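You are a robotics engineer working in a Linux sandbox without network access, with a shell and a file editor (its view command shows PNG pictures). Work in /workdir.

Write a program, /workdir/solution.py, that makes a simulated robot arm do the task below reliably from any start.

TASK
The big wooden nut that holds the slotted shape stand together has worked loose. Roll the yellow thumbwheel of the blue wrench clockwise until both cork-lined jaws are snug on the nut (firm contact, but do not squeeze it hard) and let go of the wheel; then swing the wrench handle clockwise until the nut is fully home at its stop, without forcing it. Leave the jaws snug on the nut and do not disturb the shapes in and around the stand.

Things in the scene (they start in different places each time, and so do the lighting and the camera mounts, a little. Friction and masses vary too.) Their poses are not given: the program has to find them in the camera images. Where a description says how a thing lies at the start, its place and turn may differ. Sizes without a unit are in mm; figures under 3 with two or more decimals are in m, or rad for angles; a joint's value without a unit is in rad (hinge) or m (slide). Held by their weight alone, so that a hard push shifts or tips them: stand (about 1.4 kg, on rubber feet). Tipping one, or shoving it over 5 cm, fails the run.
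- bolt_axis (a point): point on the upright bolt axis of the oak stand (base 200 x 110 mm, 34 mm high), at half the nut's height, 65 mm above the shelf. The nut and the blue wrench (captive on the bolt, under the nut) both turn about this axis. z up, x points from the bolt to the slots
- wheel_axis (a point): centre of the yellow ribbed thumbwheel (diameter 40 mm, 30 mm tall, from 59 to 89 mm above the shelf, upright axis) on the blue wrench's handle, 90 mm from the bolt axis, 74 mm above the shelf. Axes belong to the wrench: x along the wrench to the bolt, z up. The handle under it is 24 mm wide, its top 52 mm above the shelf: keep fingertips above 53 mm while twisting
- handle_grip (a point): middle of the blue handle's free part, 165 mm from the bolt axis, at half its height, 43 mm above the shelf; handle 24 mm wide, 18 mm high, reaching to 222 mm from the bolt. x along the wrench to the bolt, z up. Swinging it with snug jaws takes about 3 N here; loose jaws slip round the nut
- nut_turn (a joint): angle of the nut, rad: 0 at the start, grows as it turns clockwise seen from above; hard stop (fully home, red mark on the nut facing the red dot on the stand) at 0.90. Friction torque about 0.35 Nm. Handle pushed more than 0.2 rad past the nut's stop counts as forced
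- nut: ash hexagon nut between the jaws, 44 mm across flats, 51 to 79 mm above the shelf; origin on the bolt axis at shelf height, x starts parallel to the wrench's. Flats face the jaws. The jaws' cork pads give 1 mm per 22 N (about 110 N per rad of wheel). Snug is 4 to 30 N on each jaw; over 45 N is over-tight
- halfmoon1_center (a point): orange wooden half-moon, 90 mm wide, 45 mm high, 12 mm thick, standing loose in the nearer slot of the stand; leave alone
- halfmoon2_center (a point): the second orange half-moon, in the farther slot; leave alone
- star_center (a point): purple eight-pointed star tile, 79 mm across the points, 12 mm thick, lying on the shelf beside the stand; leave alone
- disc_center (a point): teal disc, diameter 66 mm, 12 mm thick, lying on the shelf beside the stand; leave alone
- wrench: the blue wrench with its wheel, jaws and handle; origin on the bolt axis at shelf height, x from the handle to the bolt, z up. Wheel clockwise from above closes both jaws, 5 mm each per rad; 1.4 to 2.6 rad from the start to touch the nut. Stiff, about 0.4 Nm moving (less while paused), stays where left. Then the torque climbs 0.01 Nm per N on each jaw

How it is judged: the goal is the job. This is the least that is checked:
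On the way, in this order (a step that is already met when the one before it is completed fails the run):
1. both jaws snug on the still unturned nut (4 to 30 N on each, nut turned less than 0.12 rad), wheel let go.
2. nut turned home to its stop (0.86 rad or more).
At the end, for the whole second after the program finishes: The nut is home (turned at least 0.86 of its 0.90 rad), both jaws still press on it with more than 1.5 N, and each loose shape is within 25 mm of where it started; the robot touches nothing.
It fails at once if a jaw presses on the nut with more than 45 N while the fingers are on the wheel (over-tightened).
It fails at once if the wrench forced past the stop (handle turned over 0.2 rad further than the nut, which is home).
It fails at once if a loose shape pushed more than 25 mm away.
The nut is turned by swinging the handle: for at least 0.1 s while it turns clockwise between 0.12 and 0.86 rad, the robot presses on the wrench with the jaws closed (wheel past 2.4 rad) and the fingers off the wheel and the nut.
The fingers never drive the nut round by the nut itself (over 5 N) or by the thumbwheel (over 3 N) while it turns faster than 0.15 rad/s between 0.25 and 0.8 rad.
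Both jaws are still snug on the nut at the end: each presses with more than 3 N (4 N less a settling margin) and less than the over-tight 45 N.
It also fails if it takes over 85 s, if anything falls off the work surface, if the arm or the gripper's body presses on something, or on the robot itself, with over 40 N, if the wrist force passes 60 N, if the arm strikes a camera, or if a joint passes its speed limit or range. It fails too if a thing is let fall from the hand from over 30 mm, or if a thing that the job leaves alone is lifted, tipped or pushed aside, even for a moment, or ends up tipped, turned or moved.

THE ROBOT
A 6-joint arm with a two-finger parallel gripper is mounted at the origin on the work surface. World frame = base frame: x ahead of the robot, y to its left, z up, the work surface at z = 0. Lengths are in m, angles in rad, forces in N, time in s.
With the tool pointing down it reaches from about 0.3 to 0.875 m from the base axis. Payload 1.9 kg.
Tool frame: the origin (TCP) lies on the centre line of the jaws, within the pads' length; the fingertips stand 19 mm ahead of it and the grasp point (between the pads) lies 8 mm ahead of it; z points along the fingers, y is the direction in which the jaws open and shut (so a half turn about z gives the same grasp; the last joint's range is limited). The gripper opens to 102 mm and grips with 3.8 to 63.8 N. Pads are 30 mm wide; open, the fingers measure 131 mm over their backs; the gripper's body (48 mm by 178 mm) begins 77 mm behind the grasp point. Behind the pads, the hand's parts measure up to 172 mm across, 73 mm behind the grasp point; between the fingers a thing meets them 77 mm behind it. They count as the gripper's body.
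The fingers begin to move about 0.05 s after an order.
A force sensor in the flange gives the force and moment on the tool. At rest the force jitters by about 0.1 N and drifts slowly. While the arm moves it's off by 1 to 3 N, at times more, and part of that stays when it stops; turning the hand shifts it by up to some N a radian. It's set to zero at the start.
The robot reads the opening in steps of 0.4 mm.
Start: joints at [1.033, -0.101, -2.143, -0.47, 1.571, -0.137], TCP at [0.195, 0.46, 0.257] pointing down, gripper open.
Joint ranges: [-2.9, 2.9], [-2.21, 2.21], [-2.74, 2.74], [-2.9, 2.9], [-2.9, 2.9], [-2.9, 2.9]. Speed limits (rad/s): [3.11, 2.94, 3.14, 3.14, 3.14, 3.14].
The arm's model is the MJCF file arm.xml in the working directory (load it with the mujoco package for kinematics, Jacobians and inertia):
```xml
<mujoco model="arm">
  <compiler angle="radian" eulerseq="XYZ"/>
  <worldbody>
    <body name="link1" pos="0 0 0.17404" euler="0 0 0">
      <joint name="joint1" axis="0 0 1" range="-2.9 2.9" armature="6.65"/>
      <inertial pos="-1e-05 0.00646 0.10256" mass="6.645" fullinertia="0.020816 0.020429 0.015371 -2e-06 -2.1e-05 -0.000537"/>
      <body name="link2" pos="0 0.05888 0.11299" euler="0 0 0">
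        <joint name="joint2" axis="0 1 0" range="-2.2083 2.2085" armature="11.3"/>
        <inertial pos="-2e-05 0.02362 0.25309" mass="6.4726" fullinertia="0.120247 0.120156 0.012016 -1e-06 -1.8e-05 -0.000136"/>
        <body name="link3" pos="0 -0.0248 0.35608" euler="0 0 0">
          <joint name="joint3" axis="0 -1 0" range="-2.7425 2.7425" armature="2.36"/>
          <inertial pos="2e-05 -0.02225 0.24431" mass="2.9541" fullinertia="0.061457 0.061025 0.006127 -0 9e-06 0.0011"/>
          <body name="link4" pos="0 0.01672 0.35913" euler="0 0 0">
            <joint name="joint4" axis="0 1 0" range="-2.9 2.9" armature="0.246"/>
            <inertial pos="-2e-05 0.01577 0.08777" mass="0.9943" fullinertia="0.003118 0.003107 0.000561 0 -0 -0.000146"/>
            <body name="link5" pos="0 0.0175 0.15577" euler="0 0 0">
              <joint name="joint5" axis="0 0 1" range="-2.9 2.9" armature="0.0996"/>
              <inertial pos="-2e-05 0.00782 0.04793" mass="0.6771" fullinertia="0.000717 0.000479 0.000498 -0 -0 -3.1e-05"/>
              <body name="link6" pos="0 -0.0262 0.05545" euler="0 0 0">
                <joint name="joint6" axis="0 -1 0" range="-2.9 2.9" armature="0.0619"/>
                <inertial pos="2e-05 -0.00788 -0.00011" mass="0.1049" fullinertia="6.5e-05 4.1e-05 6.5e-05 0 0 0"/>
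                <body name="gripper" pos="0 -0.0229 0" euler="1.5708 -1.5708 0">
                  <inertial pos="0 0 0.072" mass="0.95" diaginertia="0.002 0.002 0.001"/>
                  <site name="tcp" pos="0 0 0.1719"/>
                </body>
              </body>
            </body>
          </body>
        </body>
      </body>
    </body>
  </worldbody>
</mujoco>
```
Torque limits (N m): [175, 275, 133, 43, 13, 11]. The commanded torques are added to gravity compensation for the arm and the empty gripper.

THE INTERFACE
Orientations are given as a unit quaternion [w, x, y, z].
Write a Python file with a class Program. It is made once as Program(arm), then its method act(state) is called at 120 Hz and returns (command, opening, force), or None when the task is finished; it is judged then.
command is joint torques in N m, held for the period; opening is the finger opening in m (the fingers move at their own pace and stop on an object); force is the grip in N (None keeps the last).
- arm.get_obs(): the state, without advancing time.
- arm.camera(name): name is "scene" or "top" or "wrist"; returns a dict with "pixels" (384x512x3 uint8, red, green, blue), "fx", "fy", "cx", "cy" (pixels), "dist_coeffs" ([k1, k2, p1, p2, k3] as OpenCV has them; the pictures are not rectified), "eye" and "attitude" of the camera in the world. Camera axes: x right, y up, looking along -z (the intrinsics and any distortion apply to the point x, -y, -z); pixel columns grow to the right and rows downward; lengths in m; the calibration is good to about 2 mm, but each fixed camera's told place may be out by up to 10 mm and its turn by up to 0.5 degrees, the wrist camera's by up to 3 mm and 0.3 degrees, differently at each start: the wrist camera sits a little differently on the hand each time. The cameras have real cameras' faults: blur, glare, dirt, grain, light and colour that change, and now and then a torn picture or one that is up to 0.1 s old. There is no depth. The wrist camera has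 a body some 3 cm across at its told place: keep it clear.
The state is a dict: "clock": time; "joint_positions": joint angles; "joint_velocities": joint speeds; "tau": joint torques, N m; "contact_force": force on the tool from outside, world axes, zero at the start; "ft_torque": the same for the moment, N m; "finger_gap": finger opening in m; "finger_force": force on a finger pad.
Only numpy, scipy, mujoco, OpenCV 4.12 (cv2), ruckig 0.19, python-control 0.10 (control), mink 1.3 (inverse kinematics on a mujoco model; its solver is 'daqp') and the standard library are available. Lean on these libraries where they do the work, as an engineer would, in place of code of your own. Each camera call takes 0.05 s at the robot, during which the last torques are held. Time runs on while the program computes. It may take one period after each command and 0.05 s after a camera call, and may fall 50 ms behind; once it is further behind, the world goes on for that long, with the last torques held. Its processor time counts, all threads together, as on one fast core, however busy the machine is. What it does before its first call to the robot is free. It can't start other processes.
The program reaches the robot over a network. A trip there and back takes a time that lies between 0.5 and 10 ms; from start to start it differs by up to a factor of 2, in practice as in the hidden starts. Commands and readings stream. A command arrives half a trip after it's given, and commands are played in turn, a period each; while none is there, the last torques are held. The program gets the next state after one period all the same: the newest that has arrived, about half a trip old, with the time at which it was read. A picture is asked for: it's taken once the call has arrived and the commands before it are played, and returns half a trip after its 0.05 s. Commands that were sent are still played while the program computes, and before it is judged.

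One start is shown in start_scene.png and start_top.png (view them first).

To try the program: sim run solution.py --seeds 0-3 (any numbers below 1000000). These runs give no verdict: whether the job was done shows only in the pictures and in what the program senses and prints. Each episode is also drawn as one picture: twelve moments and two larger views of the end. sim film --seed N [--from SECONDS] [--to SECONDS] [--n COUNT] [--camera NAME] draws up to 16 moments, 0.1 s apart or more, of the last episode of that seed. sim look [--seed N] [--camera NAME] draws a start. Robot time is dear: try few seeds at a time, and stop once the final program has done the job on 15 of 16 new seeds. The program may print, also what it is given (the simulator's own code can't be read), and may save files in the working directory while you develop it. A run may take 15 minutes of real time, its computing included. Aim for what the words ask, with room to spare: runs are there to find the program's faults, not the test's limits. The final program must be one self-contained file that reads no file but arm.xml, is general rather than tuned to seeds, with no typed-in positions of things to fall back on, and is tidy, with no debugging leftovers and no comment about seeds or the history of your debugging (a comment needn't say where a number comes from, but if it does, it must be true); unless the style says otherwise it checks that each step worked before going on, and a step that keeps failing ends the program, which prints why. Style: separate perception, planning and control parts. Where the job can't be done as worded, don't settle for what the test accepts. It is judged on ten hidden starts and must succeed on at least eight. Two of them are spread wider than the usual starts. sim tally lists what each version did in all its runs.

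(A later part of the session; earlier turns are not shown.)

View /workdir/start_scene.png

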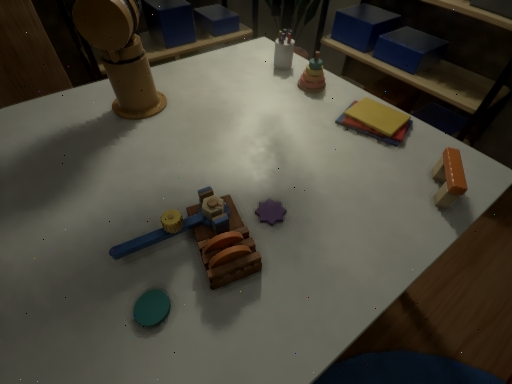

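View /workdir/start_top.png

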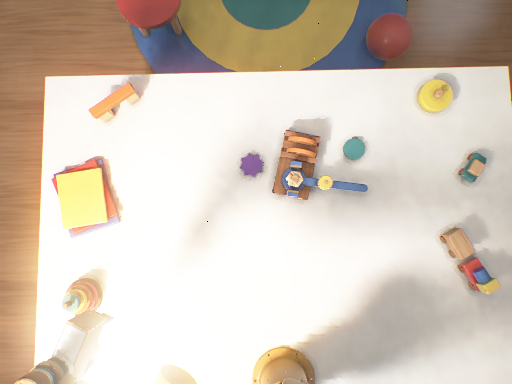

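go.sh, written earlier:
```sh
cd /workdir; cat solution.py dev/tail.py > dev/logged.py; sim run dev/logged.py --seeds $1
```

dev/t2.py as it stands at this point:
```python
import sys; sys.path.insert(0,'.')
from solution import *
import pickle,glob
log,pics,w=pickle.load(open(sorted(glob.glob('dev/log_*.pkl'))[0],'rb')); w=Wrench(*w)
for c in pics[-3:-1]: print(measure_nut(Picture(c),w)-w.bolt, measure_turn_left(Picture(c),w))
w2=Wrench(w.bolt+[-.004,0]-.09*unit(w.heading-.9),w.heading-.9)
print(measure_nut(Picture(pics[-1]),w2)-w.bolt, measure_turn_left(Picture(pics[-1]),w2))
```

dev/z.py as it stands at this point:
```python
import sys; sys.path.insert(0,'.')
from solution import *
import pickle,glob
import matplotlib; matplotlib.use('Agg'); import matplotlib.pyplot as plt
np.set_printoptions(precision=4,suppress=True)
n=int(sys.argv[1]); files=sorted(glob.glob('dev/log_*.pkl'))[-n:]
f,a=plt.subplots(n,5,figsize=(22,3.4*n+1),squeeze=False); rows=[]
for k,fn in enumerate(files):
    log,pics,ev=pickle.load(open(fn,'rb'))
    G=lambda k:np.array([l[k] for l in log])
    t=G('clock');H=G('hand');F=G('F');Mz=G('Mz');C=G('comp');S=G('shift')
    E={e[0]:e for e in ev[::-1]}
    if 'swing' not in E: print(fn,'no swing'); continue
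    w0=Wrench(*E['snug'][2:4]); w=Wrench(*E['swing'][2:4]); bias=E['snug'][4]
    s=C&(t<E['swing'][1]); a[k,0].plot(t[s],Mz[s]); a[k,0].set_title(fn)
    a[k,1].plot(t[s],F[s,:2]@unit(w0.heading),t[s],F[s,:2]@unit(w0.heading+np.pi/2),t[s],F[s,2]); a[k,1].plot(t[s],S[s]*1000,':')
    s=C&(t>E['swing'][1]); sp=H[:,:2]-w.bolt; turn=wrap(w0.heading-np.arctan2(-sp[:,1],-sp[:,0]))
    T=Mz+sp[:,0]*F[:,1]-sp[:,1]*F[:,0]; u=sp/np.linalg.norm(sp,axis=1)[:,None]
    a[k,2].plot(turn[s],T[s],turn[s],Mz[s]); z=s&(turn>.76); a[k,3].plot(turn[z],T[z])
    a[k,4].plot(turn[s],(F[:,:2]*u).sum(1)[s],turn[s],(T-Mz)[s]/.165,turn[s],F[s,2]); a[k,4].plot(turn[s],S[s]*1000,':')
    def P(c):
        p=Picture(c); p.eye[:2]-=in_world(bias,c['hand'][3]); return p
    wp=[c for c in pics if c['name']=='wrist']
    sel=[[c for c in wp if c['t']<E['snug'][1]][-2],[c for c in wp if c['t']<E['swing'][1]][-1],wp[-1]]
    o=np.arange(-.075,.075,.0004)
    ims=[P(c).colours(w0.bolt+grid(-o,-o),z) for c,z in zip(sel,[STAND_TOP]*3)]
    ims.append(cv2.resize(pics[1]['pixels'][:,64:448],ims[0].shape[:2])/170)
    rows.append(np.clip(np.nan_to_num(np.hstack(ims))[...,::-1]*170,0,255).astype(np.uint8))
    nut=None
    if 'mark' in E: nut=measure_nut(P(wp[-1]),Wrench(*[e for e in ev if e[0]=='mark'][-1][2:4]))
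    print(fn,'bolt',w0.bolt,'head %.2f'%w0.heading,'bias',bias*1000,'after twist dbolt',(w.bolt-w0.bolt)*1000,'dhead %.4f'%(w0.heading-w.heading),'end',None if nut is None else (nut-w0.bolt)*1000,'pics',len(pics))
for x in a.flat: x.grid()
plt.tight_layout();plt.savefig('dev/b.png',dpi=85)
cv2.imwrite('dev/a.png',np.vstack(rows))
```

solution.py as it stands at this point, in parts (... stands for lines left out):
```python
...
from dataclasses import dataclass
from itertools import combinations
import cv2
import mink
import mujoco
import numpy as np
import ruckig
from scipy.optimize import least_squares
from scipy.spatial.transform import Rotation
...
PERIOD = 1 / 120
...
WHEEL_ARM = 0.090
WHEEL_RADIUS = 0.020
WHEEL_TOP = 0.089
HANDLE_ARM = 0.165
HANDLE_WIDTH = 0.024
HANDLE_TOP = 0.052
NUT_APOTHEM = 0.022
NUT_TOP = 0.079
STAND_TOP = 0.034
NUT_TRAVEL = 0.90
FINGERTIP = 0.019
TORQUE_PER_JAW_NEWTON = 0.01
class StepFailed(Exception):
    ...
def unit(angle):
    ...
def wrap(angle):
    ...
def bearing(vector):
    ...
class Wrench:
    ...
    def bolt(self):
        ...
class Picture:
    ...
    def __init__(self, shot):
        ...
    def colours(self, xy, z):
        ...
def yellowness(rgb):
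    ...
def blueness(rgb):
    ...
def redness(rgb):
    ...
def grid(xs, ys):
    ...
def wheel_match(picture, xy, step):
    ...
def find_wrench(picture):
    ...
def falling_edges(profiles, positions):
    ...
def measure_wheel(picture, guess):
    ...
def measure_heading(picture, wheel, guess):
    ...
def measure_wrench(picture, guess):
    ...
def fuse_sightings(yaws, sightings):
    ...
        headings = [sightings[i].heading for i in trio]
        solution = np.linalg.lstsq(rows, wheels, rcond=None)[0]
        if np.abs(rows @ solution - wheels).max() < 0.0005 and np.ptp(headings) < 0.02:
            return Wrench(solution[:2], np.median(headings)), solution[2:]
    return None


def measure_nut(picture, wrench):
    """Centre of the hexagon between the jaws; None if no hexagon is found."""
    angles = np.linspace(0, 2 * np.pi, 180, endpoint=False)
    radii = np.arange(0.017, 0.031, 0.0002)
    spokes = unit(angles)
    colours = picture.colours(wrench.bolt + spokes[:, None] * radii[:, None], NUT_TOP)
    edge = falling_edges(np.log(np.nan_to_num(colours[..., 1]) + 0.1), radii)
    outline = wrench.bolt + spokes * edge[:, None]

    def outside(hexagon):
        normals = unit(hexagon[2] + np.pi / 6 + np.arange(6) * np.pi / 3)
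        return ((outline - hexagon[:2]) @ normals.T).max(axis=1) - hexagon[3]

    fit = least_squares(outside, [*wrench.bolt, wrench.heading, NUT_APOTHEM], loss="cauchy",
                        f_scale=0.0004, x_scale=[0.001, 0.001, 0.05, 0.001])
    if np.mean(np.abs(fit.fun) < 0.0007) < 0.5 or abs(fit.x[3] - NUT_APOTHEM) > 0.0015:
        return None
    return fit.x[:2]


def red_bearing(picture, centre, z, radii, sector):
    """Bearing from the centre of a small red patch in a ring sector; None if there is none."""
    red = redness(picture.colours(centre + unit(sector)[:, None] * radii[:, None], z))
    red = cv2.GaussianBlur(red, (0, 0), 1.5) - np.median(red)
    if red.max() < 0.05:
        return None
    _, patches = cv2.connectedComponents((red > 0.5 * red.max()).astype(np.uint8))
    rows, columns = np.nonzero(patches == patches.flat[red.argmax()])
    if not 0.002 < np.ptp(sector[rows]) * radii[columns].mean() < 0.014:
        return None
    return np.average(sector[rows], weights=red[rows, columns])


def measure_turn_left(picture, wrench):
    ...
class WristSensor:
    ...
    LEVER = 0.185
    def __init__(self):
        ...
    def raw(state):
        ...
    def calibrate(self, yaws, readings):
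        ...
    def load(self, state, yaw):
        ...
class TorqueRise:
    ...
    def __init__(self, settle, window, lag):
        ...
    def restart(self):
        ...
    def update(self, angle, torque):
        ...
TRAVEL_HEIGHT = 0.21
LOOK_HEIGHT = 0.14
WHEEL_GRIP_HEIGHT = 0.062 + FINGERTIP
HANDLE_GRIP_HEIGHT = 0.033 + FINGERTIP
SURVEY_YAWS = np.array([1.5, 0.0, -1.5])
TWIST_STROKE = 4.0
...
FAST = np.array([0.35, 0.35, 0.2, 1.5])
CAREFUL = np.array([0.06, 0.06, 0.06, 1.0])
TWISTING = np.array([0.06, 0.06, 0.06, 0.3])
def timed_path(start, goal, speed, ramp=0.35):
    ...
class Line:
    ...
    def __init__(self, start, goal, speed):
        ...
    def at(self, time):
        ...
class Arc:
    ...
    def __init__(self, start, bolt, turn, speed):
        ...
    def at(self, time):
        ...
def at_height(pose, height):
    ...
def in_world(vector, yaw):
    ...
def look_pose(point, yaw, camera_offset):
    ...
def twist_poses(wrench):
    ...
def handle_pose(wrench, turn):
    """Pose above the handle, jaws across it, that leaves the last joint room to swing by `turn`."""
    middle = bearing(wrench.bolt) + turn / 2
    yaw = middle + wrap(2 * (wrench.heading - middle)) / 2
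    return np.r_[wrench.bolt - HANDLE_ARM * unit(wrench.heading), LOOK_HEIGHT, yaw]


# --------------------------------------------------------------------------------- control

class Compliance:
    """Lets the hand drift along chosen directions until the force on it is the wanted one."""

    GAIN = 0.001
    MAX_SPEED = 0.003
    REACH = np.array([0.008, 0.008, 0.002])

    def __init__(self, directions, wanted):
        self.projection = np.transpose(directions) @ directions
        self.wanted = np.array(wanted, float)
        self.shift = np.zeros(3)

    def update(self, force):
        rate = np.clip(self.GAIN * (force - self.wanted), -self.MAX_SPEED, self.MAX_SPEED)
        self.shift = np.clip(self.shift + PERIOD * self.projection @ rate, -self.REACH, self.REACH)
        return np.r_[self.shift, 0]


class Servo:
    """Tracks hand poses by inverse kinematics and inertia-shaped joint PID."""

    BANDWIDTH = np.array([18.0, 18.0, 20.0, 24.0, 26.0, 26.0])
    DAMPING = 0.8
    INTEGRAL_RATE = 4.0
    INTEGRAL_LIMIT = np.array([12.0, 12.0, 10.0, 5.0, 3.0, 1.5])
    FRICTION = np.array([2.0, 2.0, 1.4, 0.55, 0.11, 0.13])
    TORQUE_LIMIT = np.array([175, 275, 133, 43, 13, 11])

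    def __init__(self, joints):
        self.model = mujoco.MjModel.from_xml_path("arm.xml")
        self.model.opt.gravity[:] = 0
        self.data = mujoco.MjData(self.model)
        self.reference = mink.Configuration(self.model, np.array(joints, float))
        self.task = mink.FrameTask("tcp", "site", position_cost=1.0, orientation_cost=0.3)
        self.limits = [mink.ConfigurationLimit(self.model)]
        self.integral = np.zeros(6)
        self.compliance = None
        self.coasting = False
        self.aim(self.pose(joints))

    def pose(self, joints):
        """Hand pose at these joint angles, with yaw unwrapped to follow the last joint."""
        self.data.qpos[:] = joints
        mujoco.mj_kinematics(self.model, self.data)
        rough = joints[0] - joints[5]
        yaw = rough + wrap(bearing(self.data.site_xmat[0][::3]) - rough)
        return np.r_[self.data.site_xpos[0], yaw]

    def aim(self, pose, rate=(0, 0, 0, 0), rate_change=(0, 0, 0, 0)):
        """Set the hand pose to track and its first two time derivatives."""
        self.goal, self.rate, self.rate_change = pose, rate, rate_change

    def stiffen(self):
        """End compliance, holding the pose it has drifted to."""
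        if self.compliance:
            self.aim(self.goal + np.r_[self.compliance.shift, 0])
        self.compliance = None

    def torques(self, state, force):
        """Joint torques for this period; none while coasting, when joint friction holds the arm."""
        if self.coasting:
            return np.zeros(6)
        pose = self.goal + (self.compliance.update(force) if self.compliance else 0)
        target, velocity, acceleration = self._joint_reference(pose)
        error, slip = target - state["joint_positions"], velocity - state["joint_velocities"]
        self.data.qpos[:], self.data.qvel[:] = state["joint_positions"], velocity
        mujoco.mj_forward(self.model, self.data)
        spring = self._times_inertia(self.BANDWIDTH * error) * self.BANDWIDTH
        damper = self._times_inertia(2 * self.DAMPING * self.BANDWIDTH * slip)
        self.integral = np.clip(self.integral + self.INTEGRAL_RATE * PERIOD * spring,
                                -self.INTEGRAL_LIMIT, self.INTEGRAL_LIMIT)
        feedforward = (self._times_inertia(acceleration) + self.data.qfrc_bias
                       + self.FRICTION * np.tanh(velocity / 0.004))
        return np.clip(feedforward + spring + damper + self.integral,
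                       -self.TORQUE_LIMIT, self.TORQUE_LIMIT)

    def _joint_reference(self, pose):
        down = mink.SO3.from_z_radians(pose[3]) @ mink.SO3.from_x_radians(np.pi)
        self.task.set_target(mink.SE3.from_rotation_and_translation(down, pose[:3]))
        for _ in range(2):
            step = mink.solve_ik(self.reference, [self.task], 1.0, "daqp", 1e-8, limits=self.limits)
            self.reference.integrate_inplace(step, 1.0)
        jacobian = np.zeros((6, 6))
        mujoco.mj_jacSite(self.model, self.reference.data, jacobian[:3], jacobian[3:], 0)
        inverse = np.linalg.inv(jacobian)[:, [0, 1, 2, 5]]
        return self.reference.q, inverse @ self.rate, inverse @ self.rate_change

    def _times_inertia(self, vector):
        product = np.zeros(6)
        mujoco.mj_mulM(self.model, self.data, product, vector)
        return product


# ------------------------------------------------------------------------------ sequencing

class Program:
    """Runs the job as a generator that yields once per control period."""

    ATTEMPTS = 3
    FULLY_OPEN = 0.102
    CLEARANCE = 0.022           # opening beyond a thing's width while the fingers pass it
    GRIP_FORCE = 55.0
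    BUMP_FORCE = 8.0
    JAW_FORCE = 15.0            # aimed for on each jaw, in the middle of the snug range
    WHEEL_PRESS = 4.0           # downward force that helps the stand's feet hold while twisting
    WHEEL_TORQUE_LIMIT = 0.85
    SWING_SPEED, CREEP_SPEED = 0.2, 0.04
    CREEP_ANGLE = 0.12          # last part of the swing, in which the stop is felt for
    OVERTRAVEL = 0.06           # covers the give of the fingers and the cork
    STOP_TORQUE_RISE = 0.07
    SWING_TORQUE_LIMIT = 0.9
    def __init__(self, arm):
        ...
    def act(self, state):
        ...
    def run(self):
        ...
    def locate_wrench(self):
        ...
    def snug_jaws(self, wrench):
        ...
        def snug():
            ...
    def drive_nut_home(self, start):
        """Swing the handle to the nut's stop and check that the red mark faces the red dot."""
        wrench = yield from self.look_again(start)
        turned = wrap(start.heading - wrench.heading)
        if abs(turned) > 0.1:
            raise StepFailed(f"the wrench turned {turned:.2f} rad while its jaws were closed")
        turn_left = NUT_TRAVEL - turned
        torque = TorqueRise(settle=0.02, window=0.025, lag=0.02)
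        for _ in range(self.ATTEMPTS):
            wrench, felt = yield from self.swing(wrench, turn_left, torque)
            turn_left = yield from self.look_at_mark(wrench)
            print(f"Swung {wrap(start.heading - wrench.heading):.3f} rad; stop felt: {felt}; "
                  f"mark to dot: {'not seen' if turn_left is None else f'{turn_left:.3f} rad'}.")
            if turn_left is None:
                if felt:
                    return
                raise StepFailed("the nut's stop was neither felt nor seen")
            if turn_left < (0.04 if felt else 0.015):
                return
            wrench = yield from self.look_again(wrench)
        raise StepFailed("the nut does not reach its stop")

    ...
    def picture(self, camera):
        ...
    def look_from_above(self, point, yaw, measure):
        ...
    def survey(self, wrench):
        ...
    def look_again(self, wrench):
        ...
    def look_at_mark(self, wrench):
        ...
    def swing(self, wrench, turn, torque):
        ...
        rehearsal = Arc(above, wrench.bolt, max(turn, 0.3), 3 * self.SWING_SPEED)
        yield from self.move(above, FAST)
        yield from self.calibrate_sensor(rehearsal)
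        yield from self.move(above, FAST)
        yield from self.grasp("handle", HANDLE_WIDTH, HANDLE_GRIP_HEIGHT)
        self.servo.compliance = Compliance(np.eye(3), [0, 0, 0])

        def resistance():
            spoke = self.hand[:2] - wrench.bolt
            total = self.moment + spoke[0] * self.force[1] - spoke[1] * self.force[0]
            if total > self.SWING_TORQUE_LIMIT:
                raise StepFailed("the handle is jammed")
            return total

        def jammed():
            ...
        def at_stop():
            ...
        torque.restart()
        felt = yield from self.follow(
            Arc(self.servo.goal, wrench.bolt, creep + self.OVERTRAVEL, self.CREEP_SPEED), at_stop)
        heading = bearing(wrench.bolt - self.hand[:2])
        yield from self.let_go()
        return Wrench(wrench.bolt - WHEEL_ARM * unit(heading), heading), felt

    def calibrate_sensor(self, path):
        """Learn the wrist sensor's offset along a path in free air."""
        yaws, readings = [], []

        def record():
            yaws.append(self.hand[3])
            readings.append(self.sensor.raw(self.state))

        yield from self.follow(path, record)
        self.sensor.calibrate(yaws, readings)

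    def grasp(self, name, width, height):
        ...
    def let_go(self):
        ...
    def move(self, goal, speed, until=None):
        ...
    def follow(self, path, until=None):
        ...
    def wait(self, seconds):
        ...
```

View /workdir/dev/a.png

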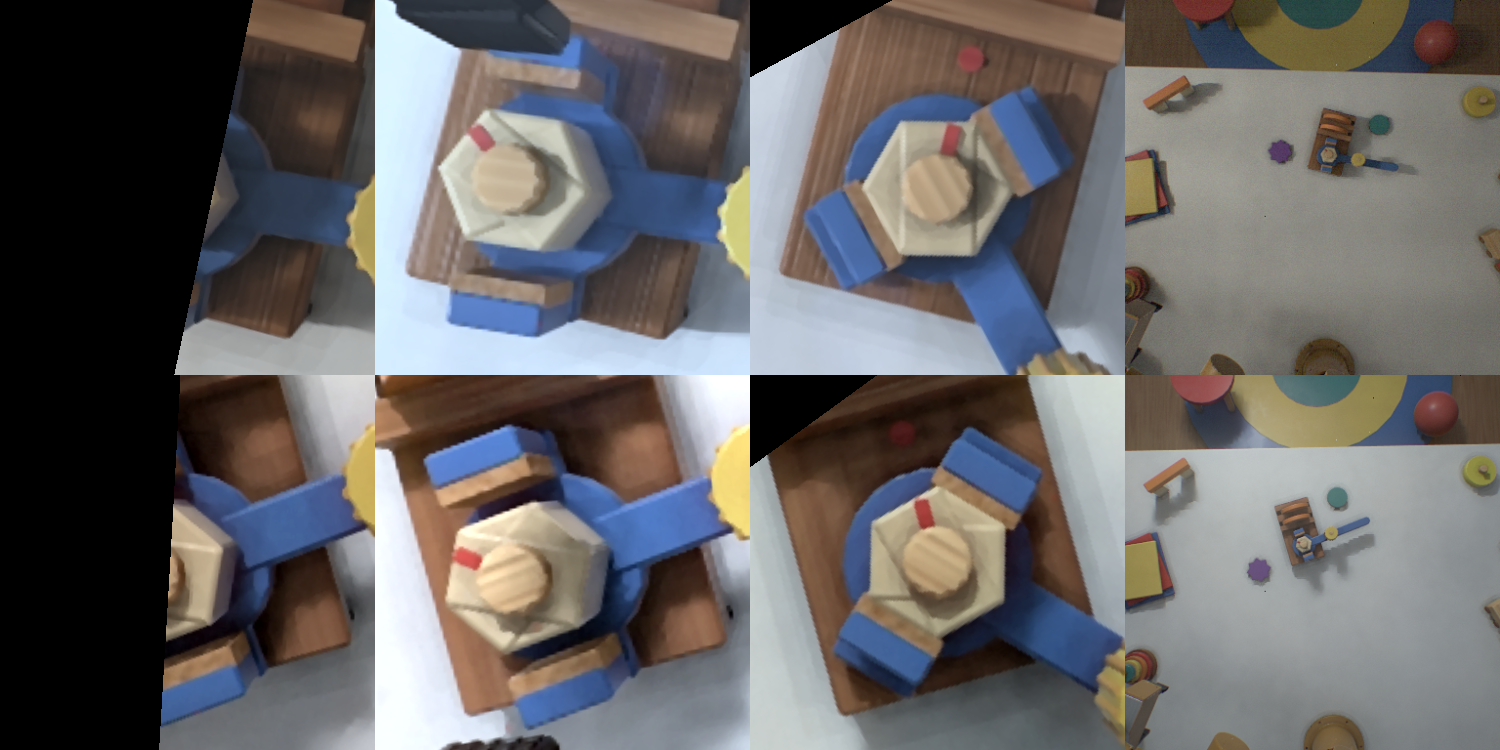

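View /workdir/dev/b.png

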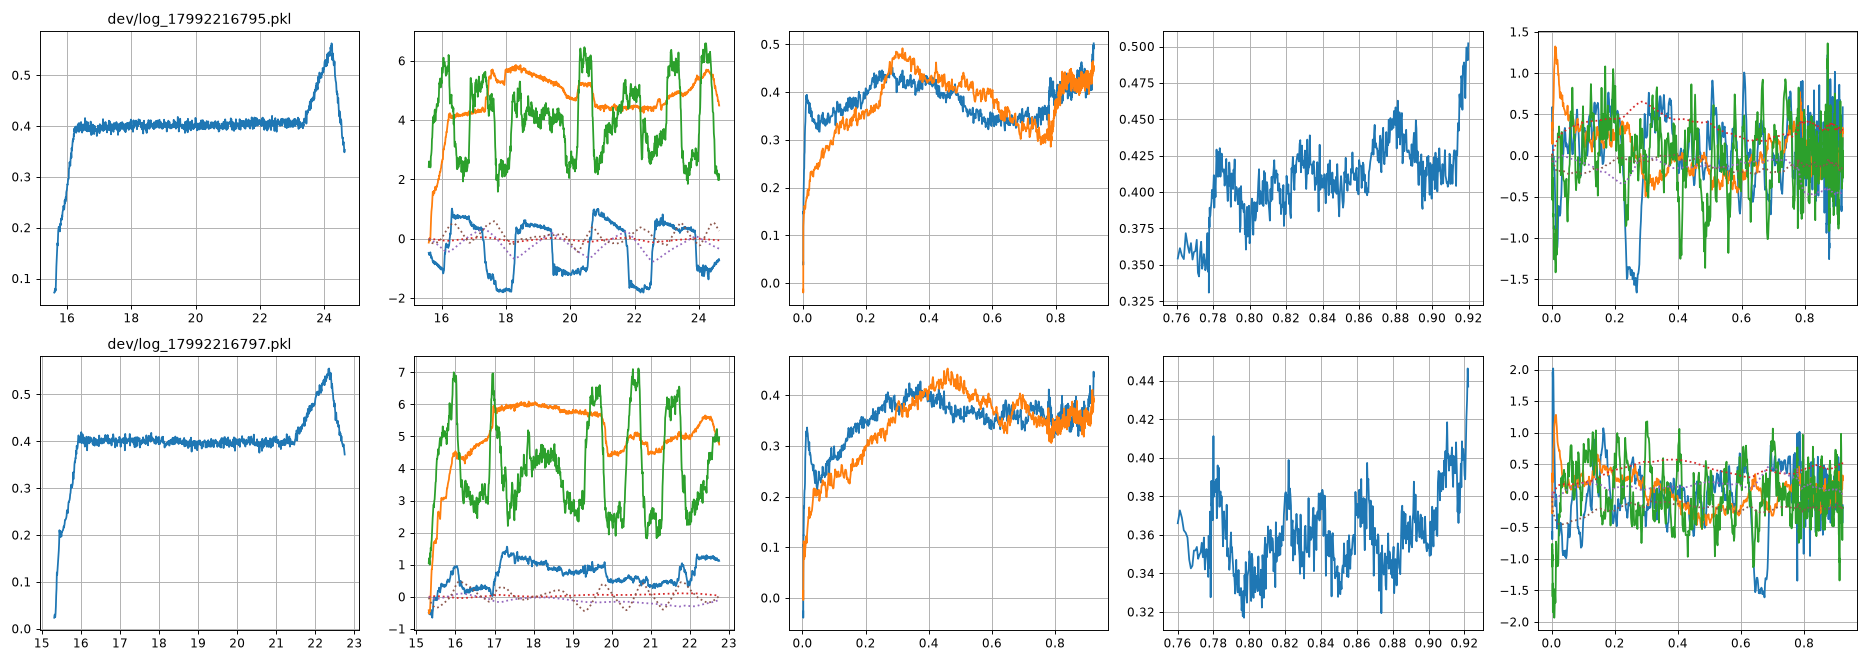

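```bash
cd /workdir; python - <<'EOF'
s=open('solution.py').read()
a=s.index('def measure_nut'); b=s.index('def red_bearing')
s=s[:a]+'''def measure_nut(picture, wrench):
    """Centre of the hexagon between the jaws; None if no hexagon is found."""
    spokes = unit(np.linspace(0, 2 * np.pi, 180, endpoint=False))
    radii = np.arange(0.016, 0.032, 0.0002)

    def outside(hexagon, points):
        normals = unit(hexagon[2] + np.pi / 6 + np.arange(6) * np.pi / 3)
        return ((points - hexagon[:2]) @ normals.T).max(axis=1) - NUT_APOTHEM

    hexagon = np.r_[wrench.bolt, wrench.heading]
    for tolerance in (0.003, 0.001, 0.0004):
        colours = picture.colours(hexagon[:2] + spokes[:, None] * radii[:, None], NUT_TOP)
        edge = falling_edges(np.log(np.nan_to_num(colours[..., 1]) + 0.1), radii)
        fit = least_squares(outside, hexagon, args=[hexagon[:2] + spokes * edge[:, None]],
                            loss="cauchy", f_scale=tolerance, x_scale=[0.001, 0.001, 0.05])
        hexagon = fit.x
    return hexagon[:2] if np.mean(np.abs(fit.fun) < 0.0008) > 0.45 else None


'''+s[b:]
a=s.index('        def resistance():'); b=s.index('    def calibrate_sensor')
s=s[:a]+'''        def heading():
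            return bearing(wrench.bolt - self.hand[:2])

        def resistance():
            spoke = self.hand[:2] - wrench.bolt
            return self.moment + spoke[0] * self.force[1] - spoke[1] * self.force[0]

        def jammed():
            return resistance() > self.SWING_TORQUE_LIMIT

        def at_stop():
            swung = wrap(wrench.heading - heading())
            needed = self.STOP_RISE if swung > turn + self.LEAST_GIVE else self.EARLY_STOP_RISE
            return torque.update(swung, resistance()) > needed or jammed()

        creep = min(turn, self.CREEP_ANGLE)
        approach = Arc(self.servo.goal, wrench.bolt, turn - creep, self.SWING_SPEED)
        if (yield from self.follow(approach, jammed)):
            raise StepFailed("the handle jammed well short of the stop")
        torque.restart()
        finish = Arc(self.servo.goal, wrench.bolt, creep + self.MOST_GIVE, self.CREEP_SPEED)
        felt = yield from self.follow(finish, at_stop)
        swung_wrench = Wrench(wrench.bolt - WHEEL_ARM * unit(heading()), heading())
        yield from self.let_go()
        return swung_wrench, felt

'''+s[b:]
s=s.replace('''    OVERTRAVEL = 0.06           # covers the give of the fingers and the cork
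    STOP_TORQUE_RISE = 0.07
''','''    LEAST_GIVE = 0.008          # the hand leads the nut by the give of the fingers and the cork
    MOST_GIVE = 0.05
    STOP_RISE = 0.07            # torque rise that marks the stop where it is expected
    EARLY_STOP_RISE = 0.16      # and before that
''').replace("(0.04 if felt else 0.015)","(0.025 if felt else 0.015)")
open('solution.py','w').write(s)
EOF
sed -i "s/c\['t'\]<E\['swing'\]\[1\]/c['t']<=E['swing'][1]/; s/c\['t'\]<E\['snug'\]\[1\]/c['t']<=E['snug'][1]/" dev/z.py
python dev/t2.py
cat > dev/jaw.py <<'EOF'
import sys; sys.path.insert(0,'.')
from solution import *
import pickle,glob
import matplotlib; matplotlib.use('Agg'); import matplotlib.pyplot as plt
def prof(c,bolt,h):
    o=np.arange(-.055,.055,.00005); s=np.arange(-.009,.009,.0005)
    p=Picture(c); 
    return o,np.nanmean(p.colours(bolt+s[:,None,None]*unit(h)+o[:,None]*unit(h+np.pi/2),NUT_TOP),0)
def gap(o,P):
    d=P[:,2]-P[:,0]; g=np.gradient(cv2.GaussianBlur(d[None],(0,0),8)[0])
    r=(o>.023)&(o<.042); l=(o<-.023)&(o>-.042)
    return (o[r][g[r].argmax()]-o[l][g[l].argmin()])*1000
fs=sorted(glob.glob('dev/log_*.pkl'))
log,pics,w=pickle.load(open(fs[0],'rb')); w=Wrench(*w)
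f,a=plt.subplots(3,1,figsize=(16,10))
for i,c in enumerate(pics[-3:-1]):
    o,P=prof(c,measure_nut(Picture(c),w),w.heading); a[i].set_prop_cycle(color='rgb'); a[i].plot(o*1000,P); print(gap(o,P))
for fn in fs[1:]:
    log,pics,ev=pickle.load(open(fn,'rb')); 
    if ev[-1][0]!='mark': continue
    w=Wrench(*ev[-1][2:4]); n=measure_nut(Picture(pics[-1]),w)
    if n is None: continue
    o,P=prof(pics[-1],n,w.heading+.01); print(fn,'%.2f'%gap(o,P),measure_turn_left(Picture(pics[-1]),w))
a[2].set_prop_cycle(color='rgb');a[2].plot(o*1000,P)
for x in a: x.set_xticks(range(-54,55,2)); x.grid()
plt.tight_layout();plt.savefig('dev/b.png',dpi=100)
EOF
python dev/jaw.py
```

View /workdir/dev/b.png

```text
[-0.00149678  0.00062782] 0.6644526884878573
[-0.00114486  0.00080167] 0.6437282995477905
[-0.00595099  0.006199  ] 0.09180147215307569
74.15000000000214
55.30000000000158
dev/log_17992216795.pkl 54.80 -0.0022537321683436806
dev/log_17992216797.pkl 54.85 0.013883609822906873
```

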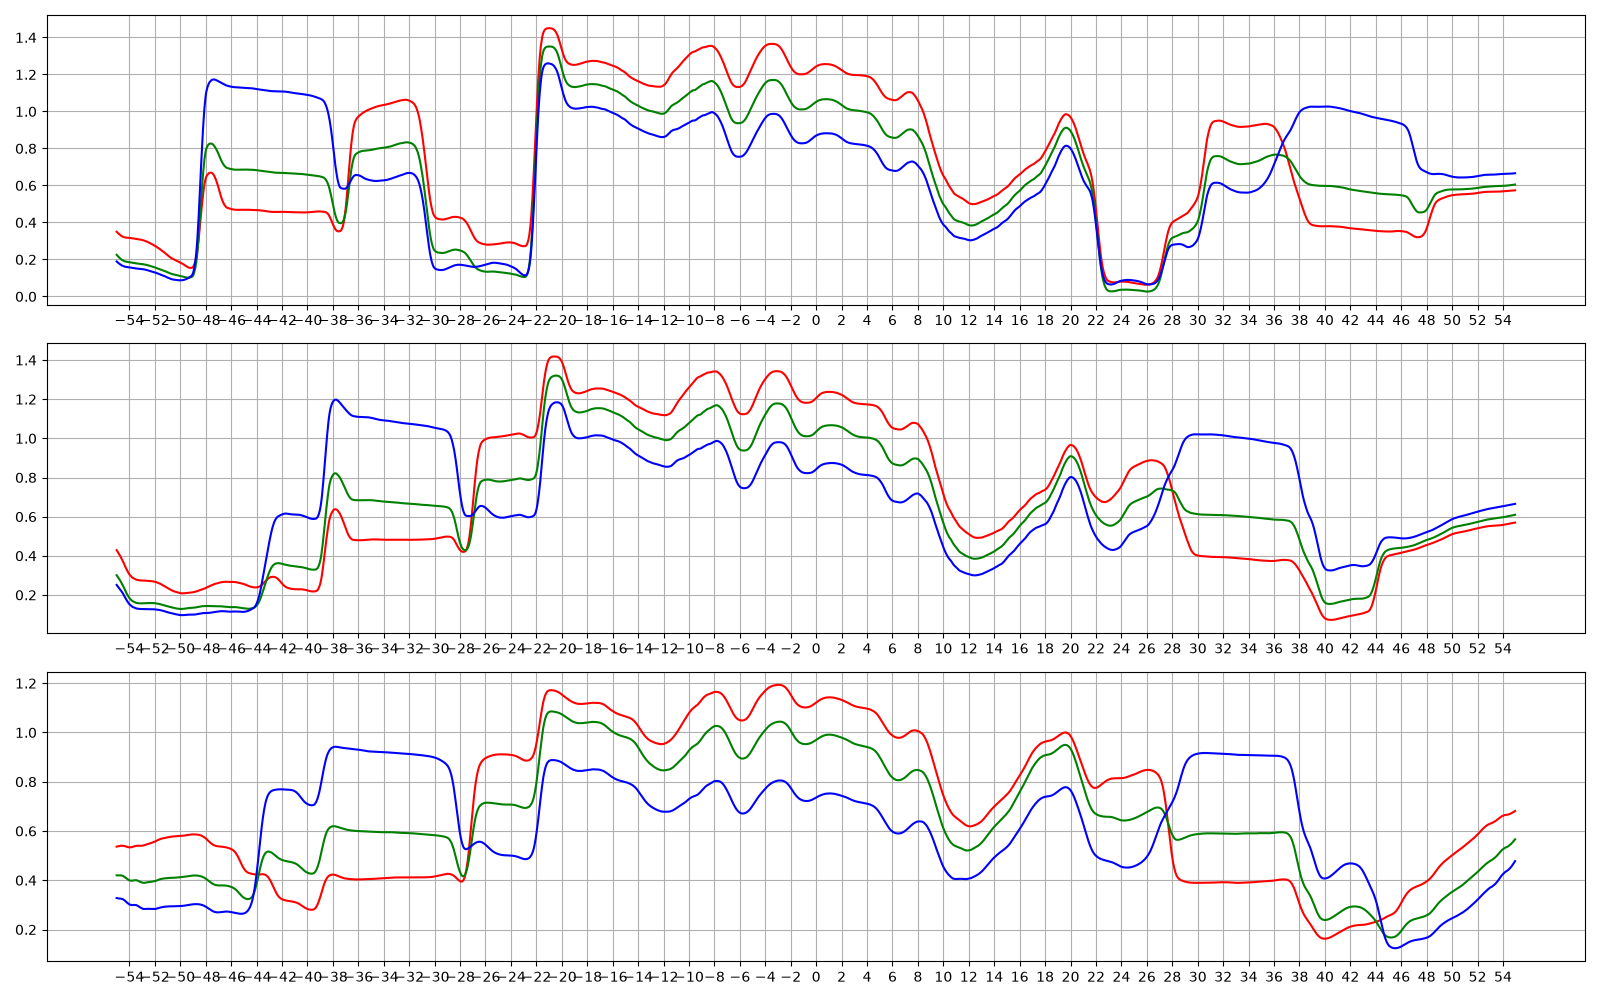

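```bash
cd /workdir; sed -i 's/    JAW_FORCE = 15.0            # aimed for on each jaw, in the middle of the snug range/    JAW_FORCE = 13.0            # on each jaw when the twist is stopped; snug is 4 to 30 N/' solution.py; bash dev/go.sh 10-13 && python dev/jaw.py; python dev/z.py 4
```

View /workdir/dev/a.png

View /workdir/dev/b.png

```text
seed 10: ran (49.78 s, 0.23 s of it while the program computed)
  peaks (forces smoothed over 0.04 s; joint_speed as a share of its limit): {'wrist_N': 8.17, 'joint_speed': 0.54}
  printed:
    Jaws snug: about 14 N each after 2.64 rad against 0.42 Nm of friction.
    Swung 0.940 rad; stop felt: True; mark to dot: -0.001 rad.
    Done: the nut is home and the jaws are snug.
    dev/log_17992217708.pkl
seed 11: ran (46.19 s, 0.19 s of it while the program computed)
  peaks (forces smoothed over 0.04 s; joint_speed as a share of its limit): {'wrist_N': 7.86, 'joint_speed': 0.53}
  printed:
    Jaws snug: about 13 N each after 1.73 rad against 0.40 Nm of friction.
    Swung 0.926 rad; stop felt: True; mark to dot: 0.001 rad.
    Done: the nut is home and the jaws are snug.
    dev/log_17992217698.pkl
seed 12: ran (47.93 s, 0.22 s of it while the program computed)
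  peaks (forces smoothed over 0.04 s; joint_speed as a share of its limit): {'wrist_N': 7.54, 'joint_speed': 0.52}
  printed:
    Jaws snug: about 13 N each after 2.10 rad against 0.40 Nm of friction.
    Swung 0.919 rad; stop felt: True; mark to dot: 0.003 rad.
    Done: the nut is home and the jaws are snug.
    dev/log_17992217706.pkl
seed 13: ran (48.97 s, 0.18 s of it while the program computed)
  peaks (forces smoothed over 0.04 s; joint_speed as a share of its limit): {'wrist_N': 7.91, 'joint_speed': 0.54}
  printed:
    Jaws snug: about 13 N each after 2.60 rad against 0.42 Nm of friction.
    Swung 0.932 rad; stop felt: True; mark to dot: -0.005 rad.
    Done: the nut is home and the jaws are snug.
    dev/log_17992217714.pkl
seed 10 drawn, picture: /workdir/pics/film_8_10.png
seed 11 drawn, picture: /workdir/pics/film_8_11.png
seed 12 drawn, picture: /workdir/pics/film_8_12.png
seed 13 drawn, picture: /workdir/pics/film_8_13.png
4 run
74.15000000000214
55.30000000000158
dev/log_17992216795.pkl 54.80 -0.0022537321683436806
dev/log_17992216797.pkl 54.85 0.013883609822906873
dev/log_17992217698.pkl 55.05 0.0008982434742649259
dev/log_17992217706.pkl 55.40 0.0016785726948084223
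dev/log_17992217708.pkl 54.70 0.0006261665669662075
dev/log_17992217714.pkl 55.50 -0.004627228564868996
dev/log_17992217698.pkl bolt [0.5786 0.0348] head 1.38 bias [-2.3339 -2.0625] after twist dbolt [ 0.1361 -0.1375] dhead 0.0022 end [ 0.1392 -0.1753] pics 7
dev/log_17992217706.pkl bolt [0.6815 0.028 ] head 1.47 bias [ 0.9619 -0.5627] after twist dbolt [-0.0781 -0.0372] dhead -0.0007 end [-0.5159  0.0214] pics 9
dev/log_17992217708.pkl bolt [0.5798 0.0546] head 1.45 bias [-1.6335  1.2584] after twist dbolt [-0.0319  0.093 ] dhead 0.0021 end [ 0.2325 -0.1064] pics 7
dev/log_17992217714.pkl bolt [0.6361 0.1767] head 1.52 bias [ 0.1882 -2.5926] after twist dbolt [ 0.1133 -0.006 ] dhead 0.0020 end [-0.1375  0.003 ] pics 7
```

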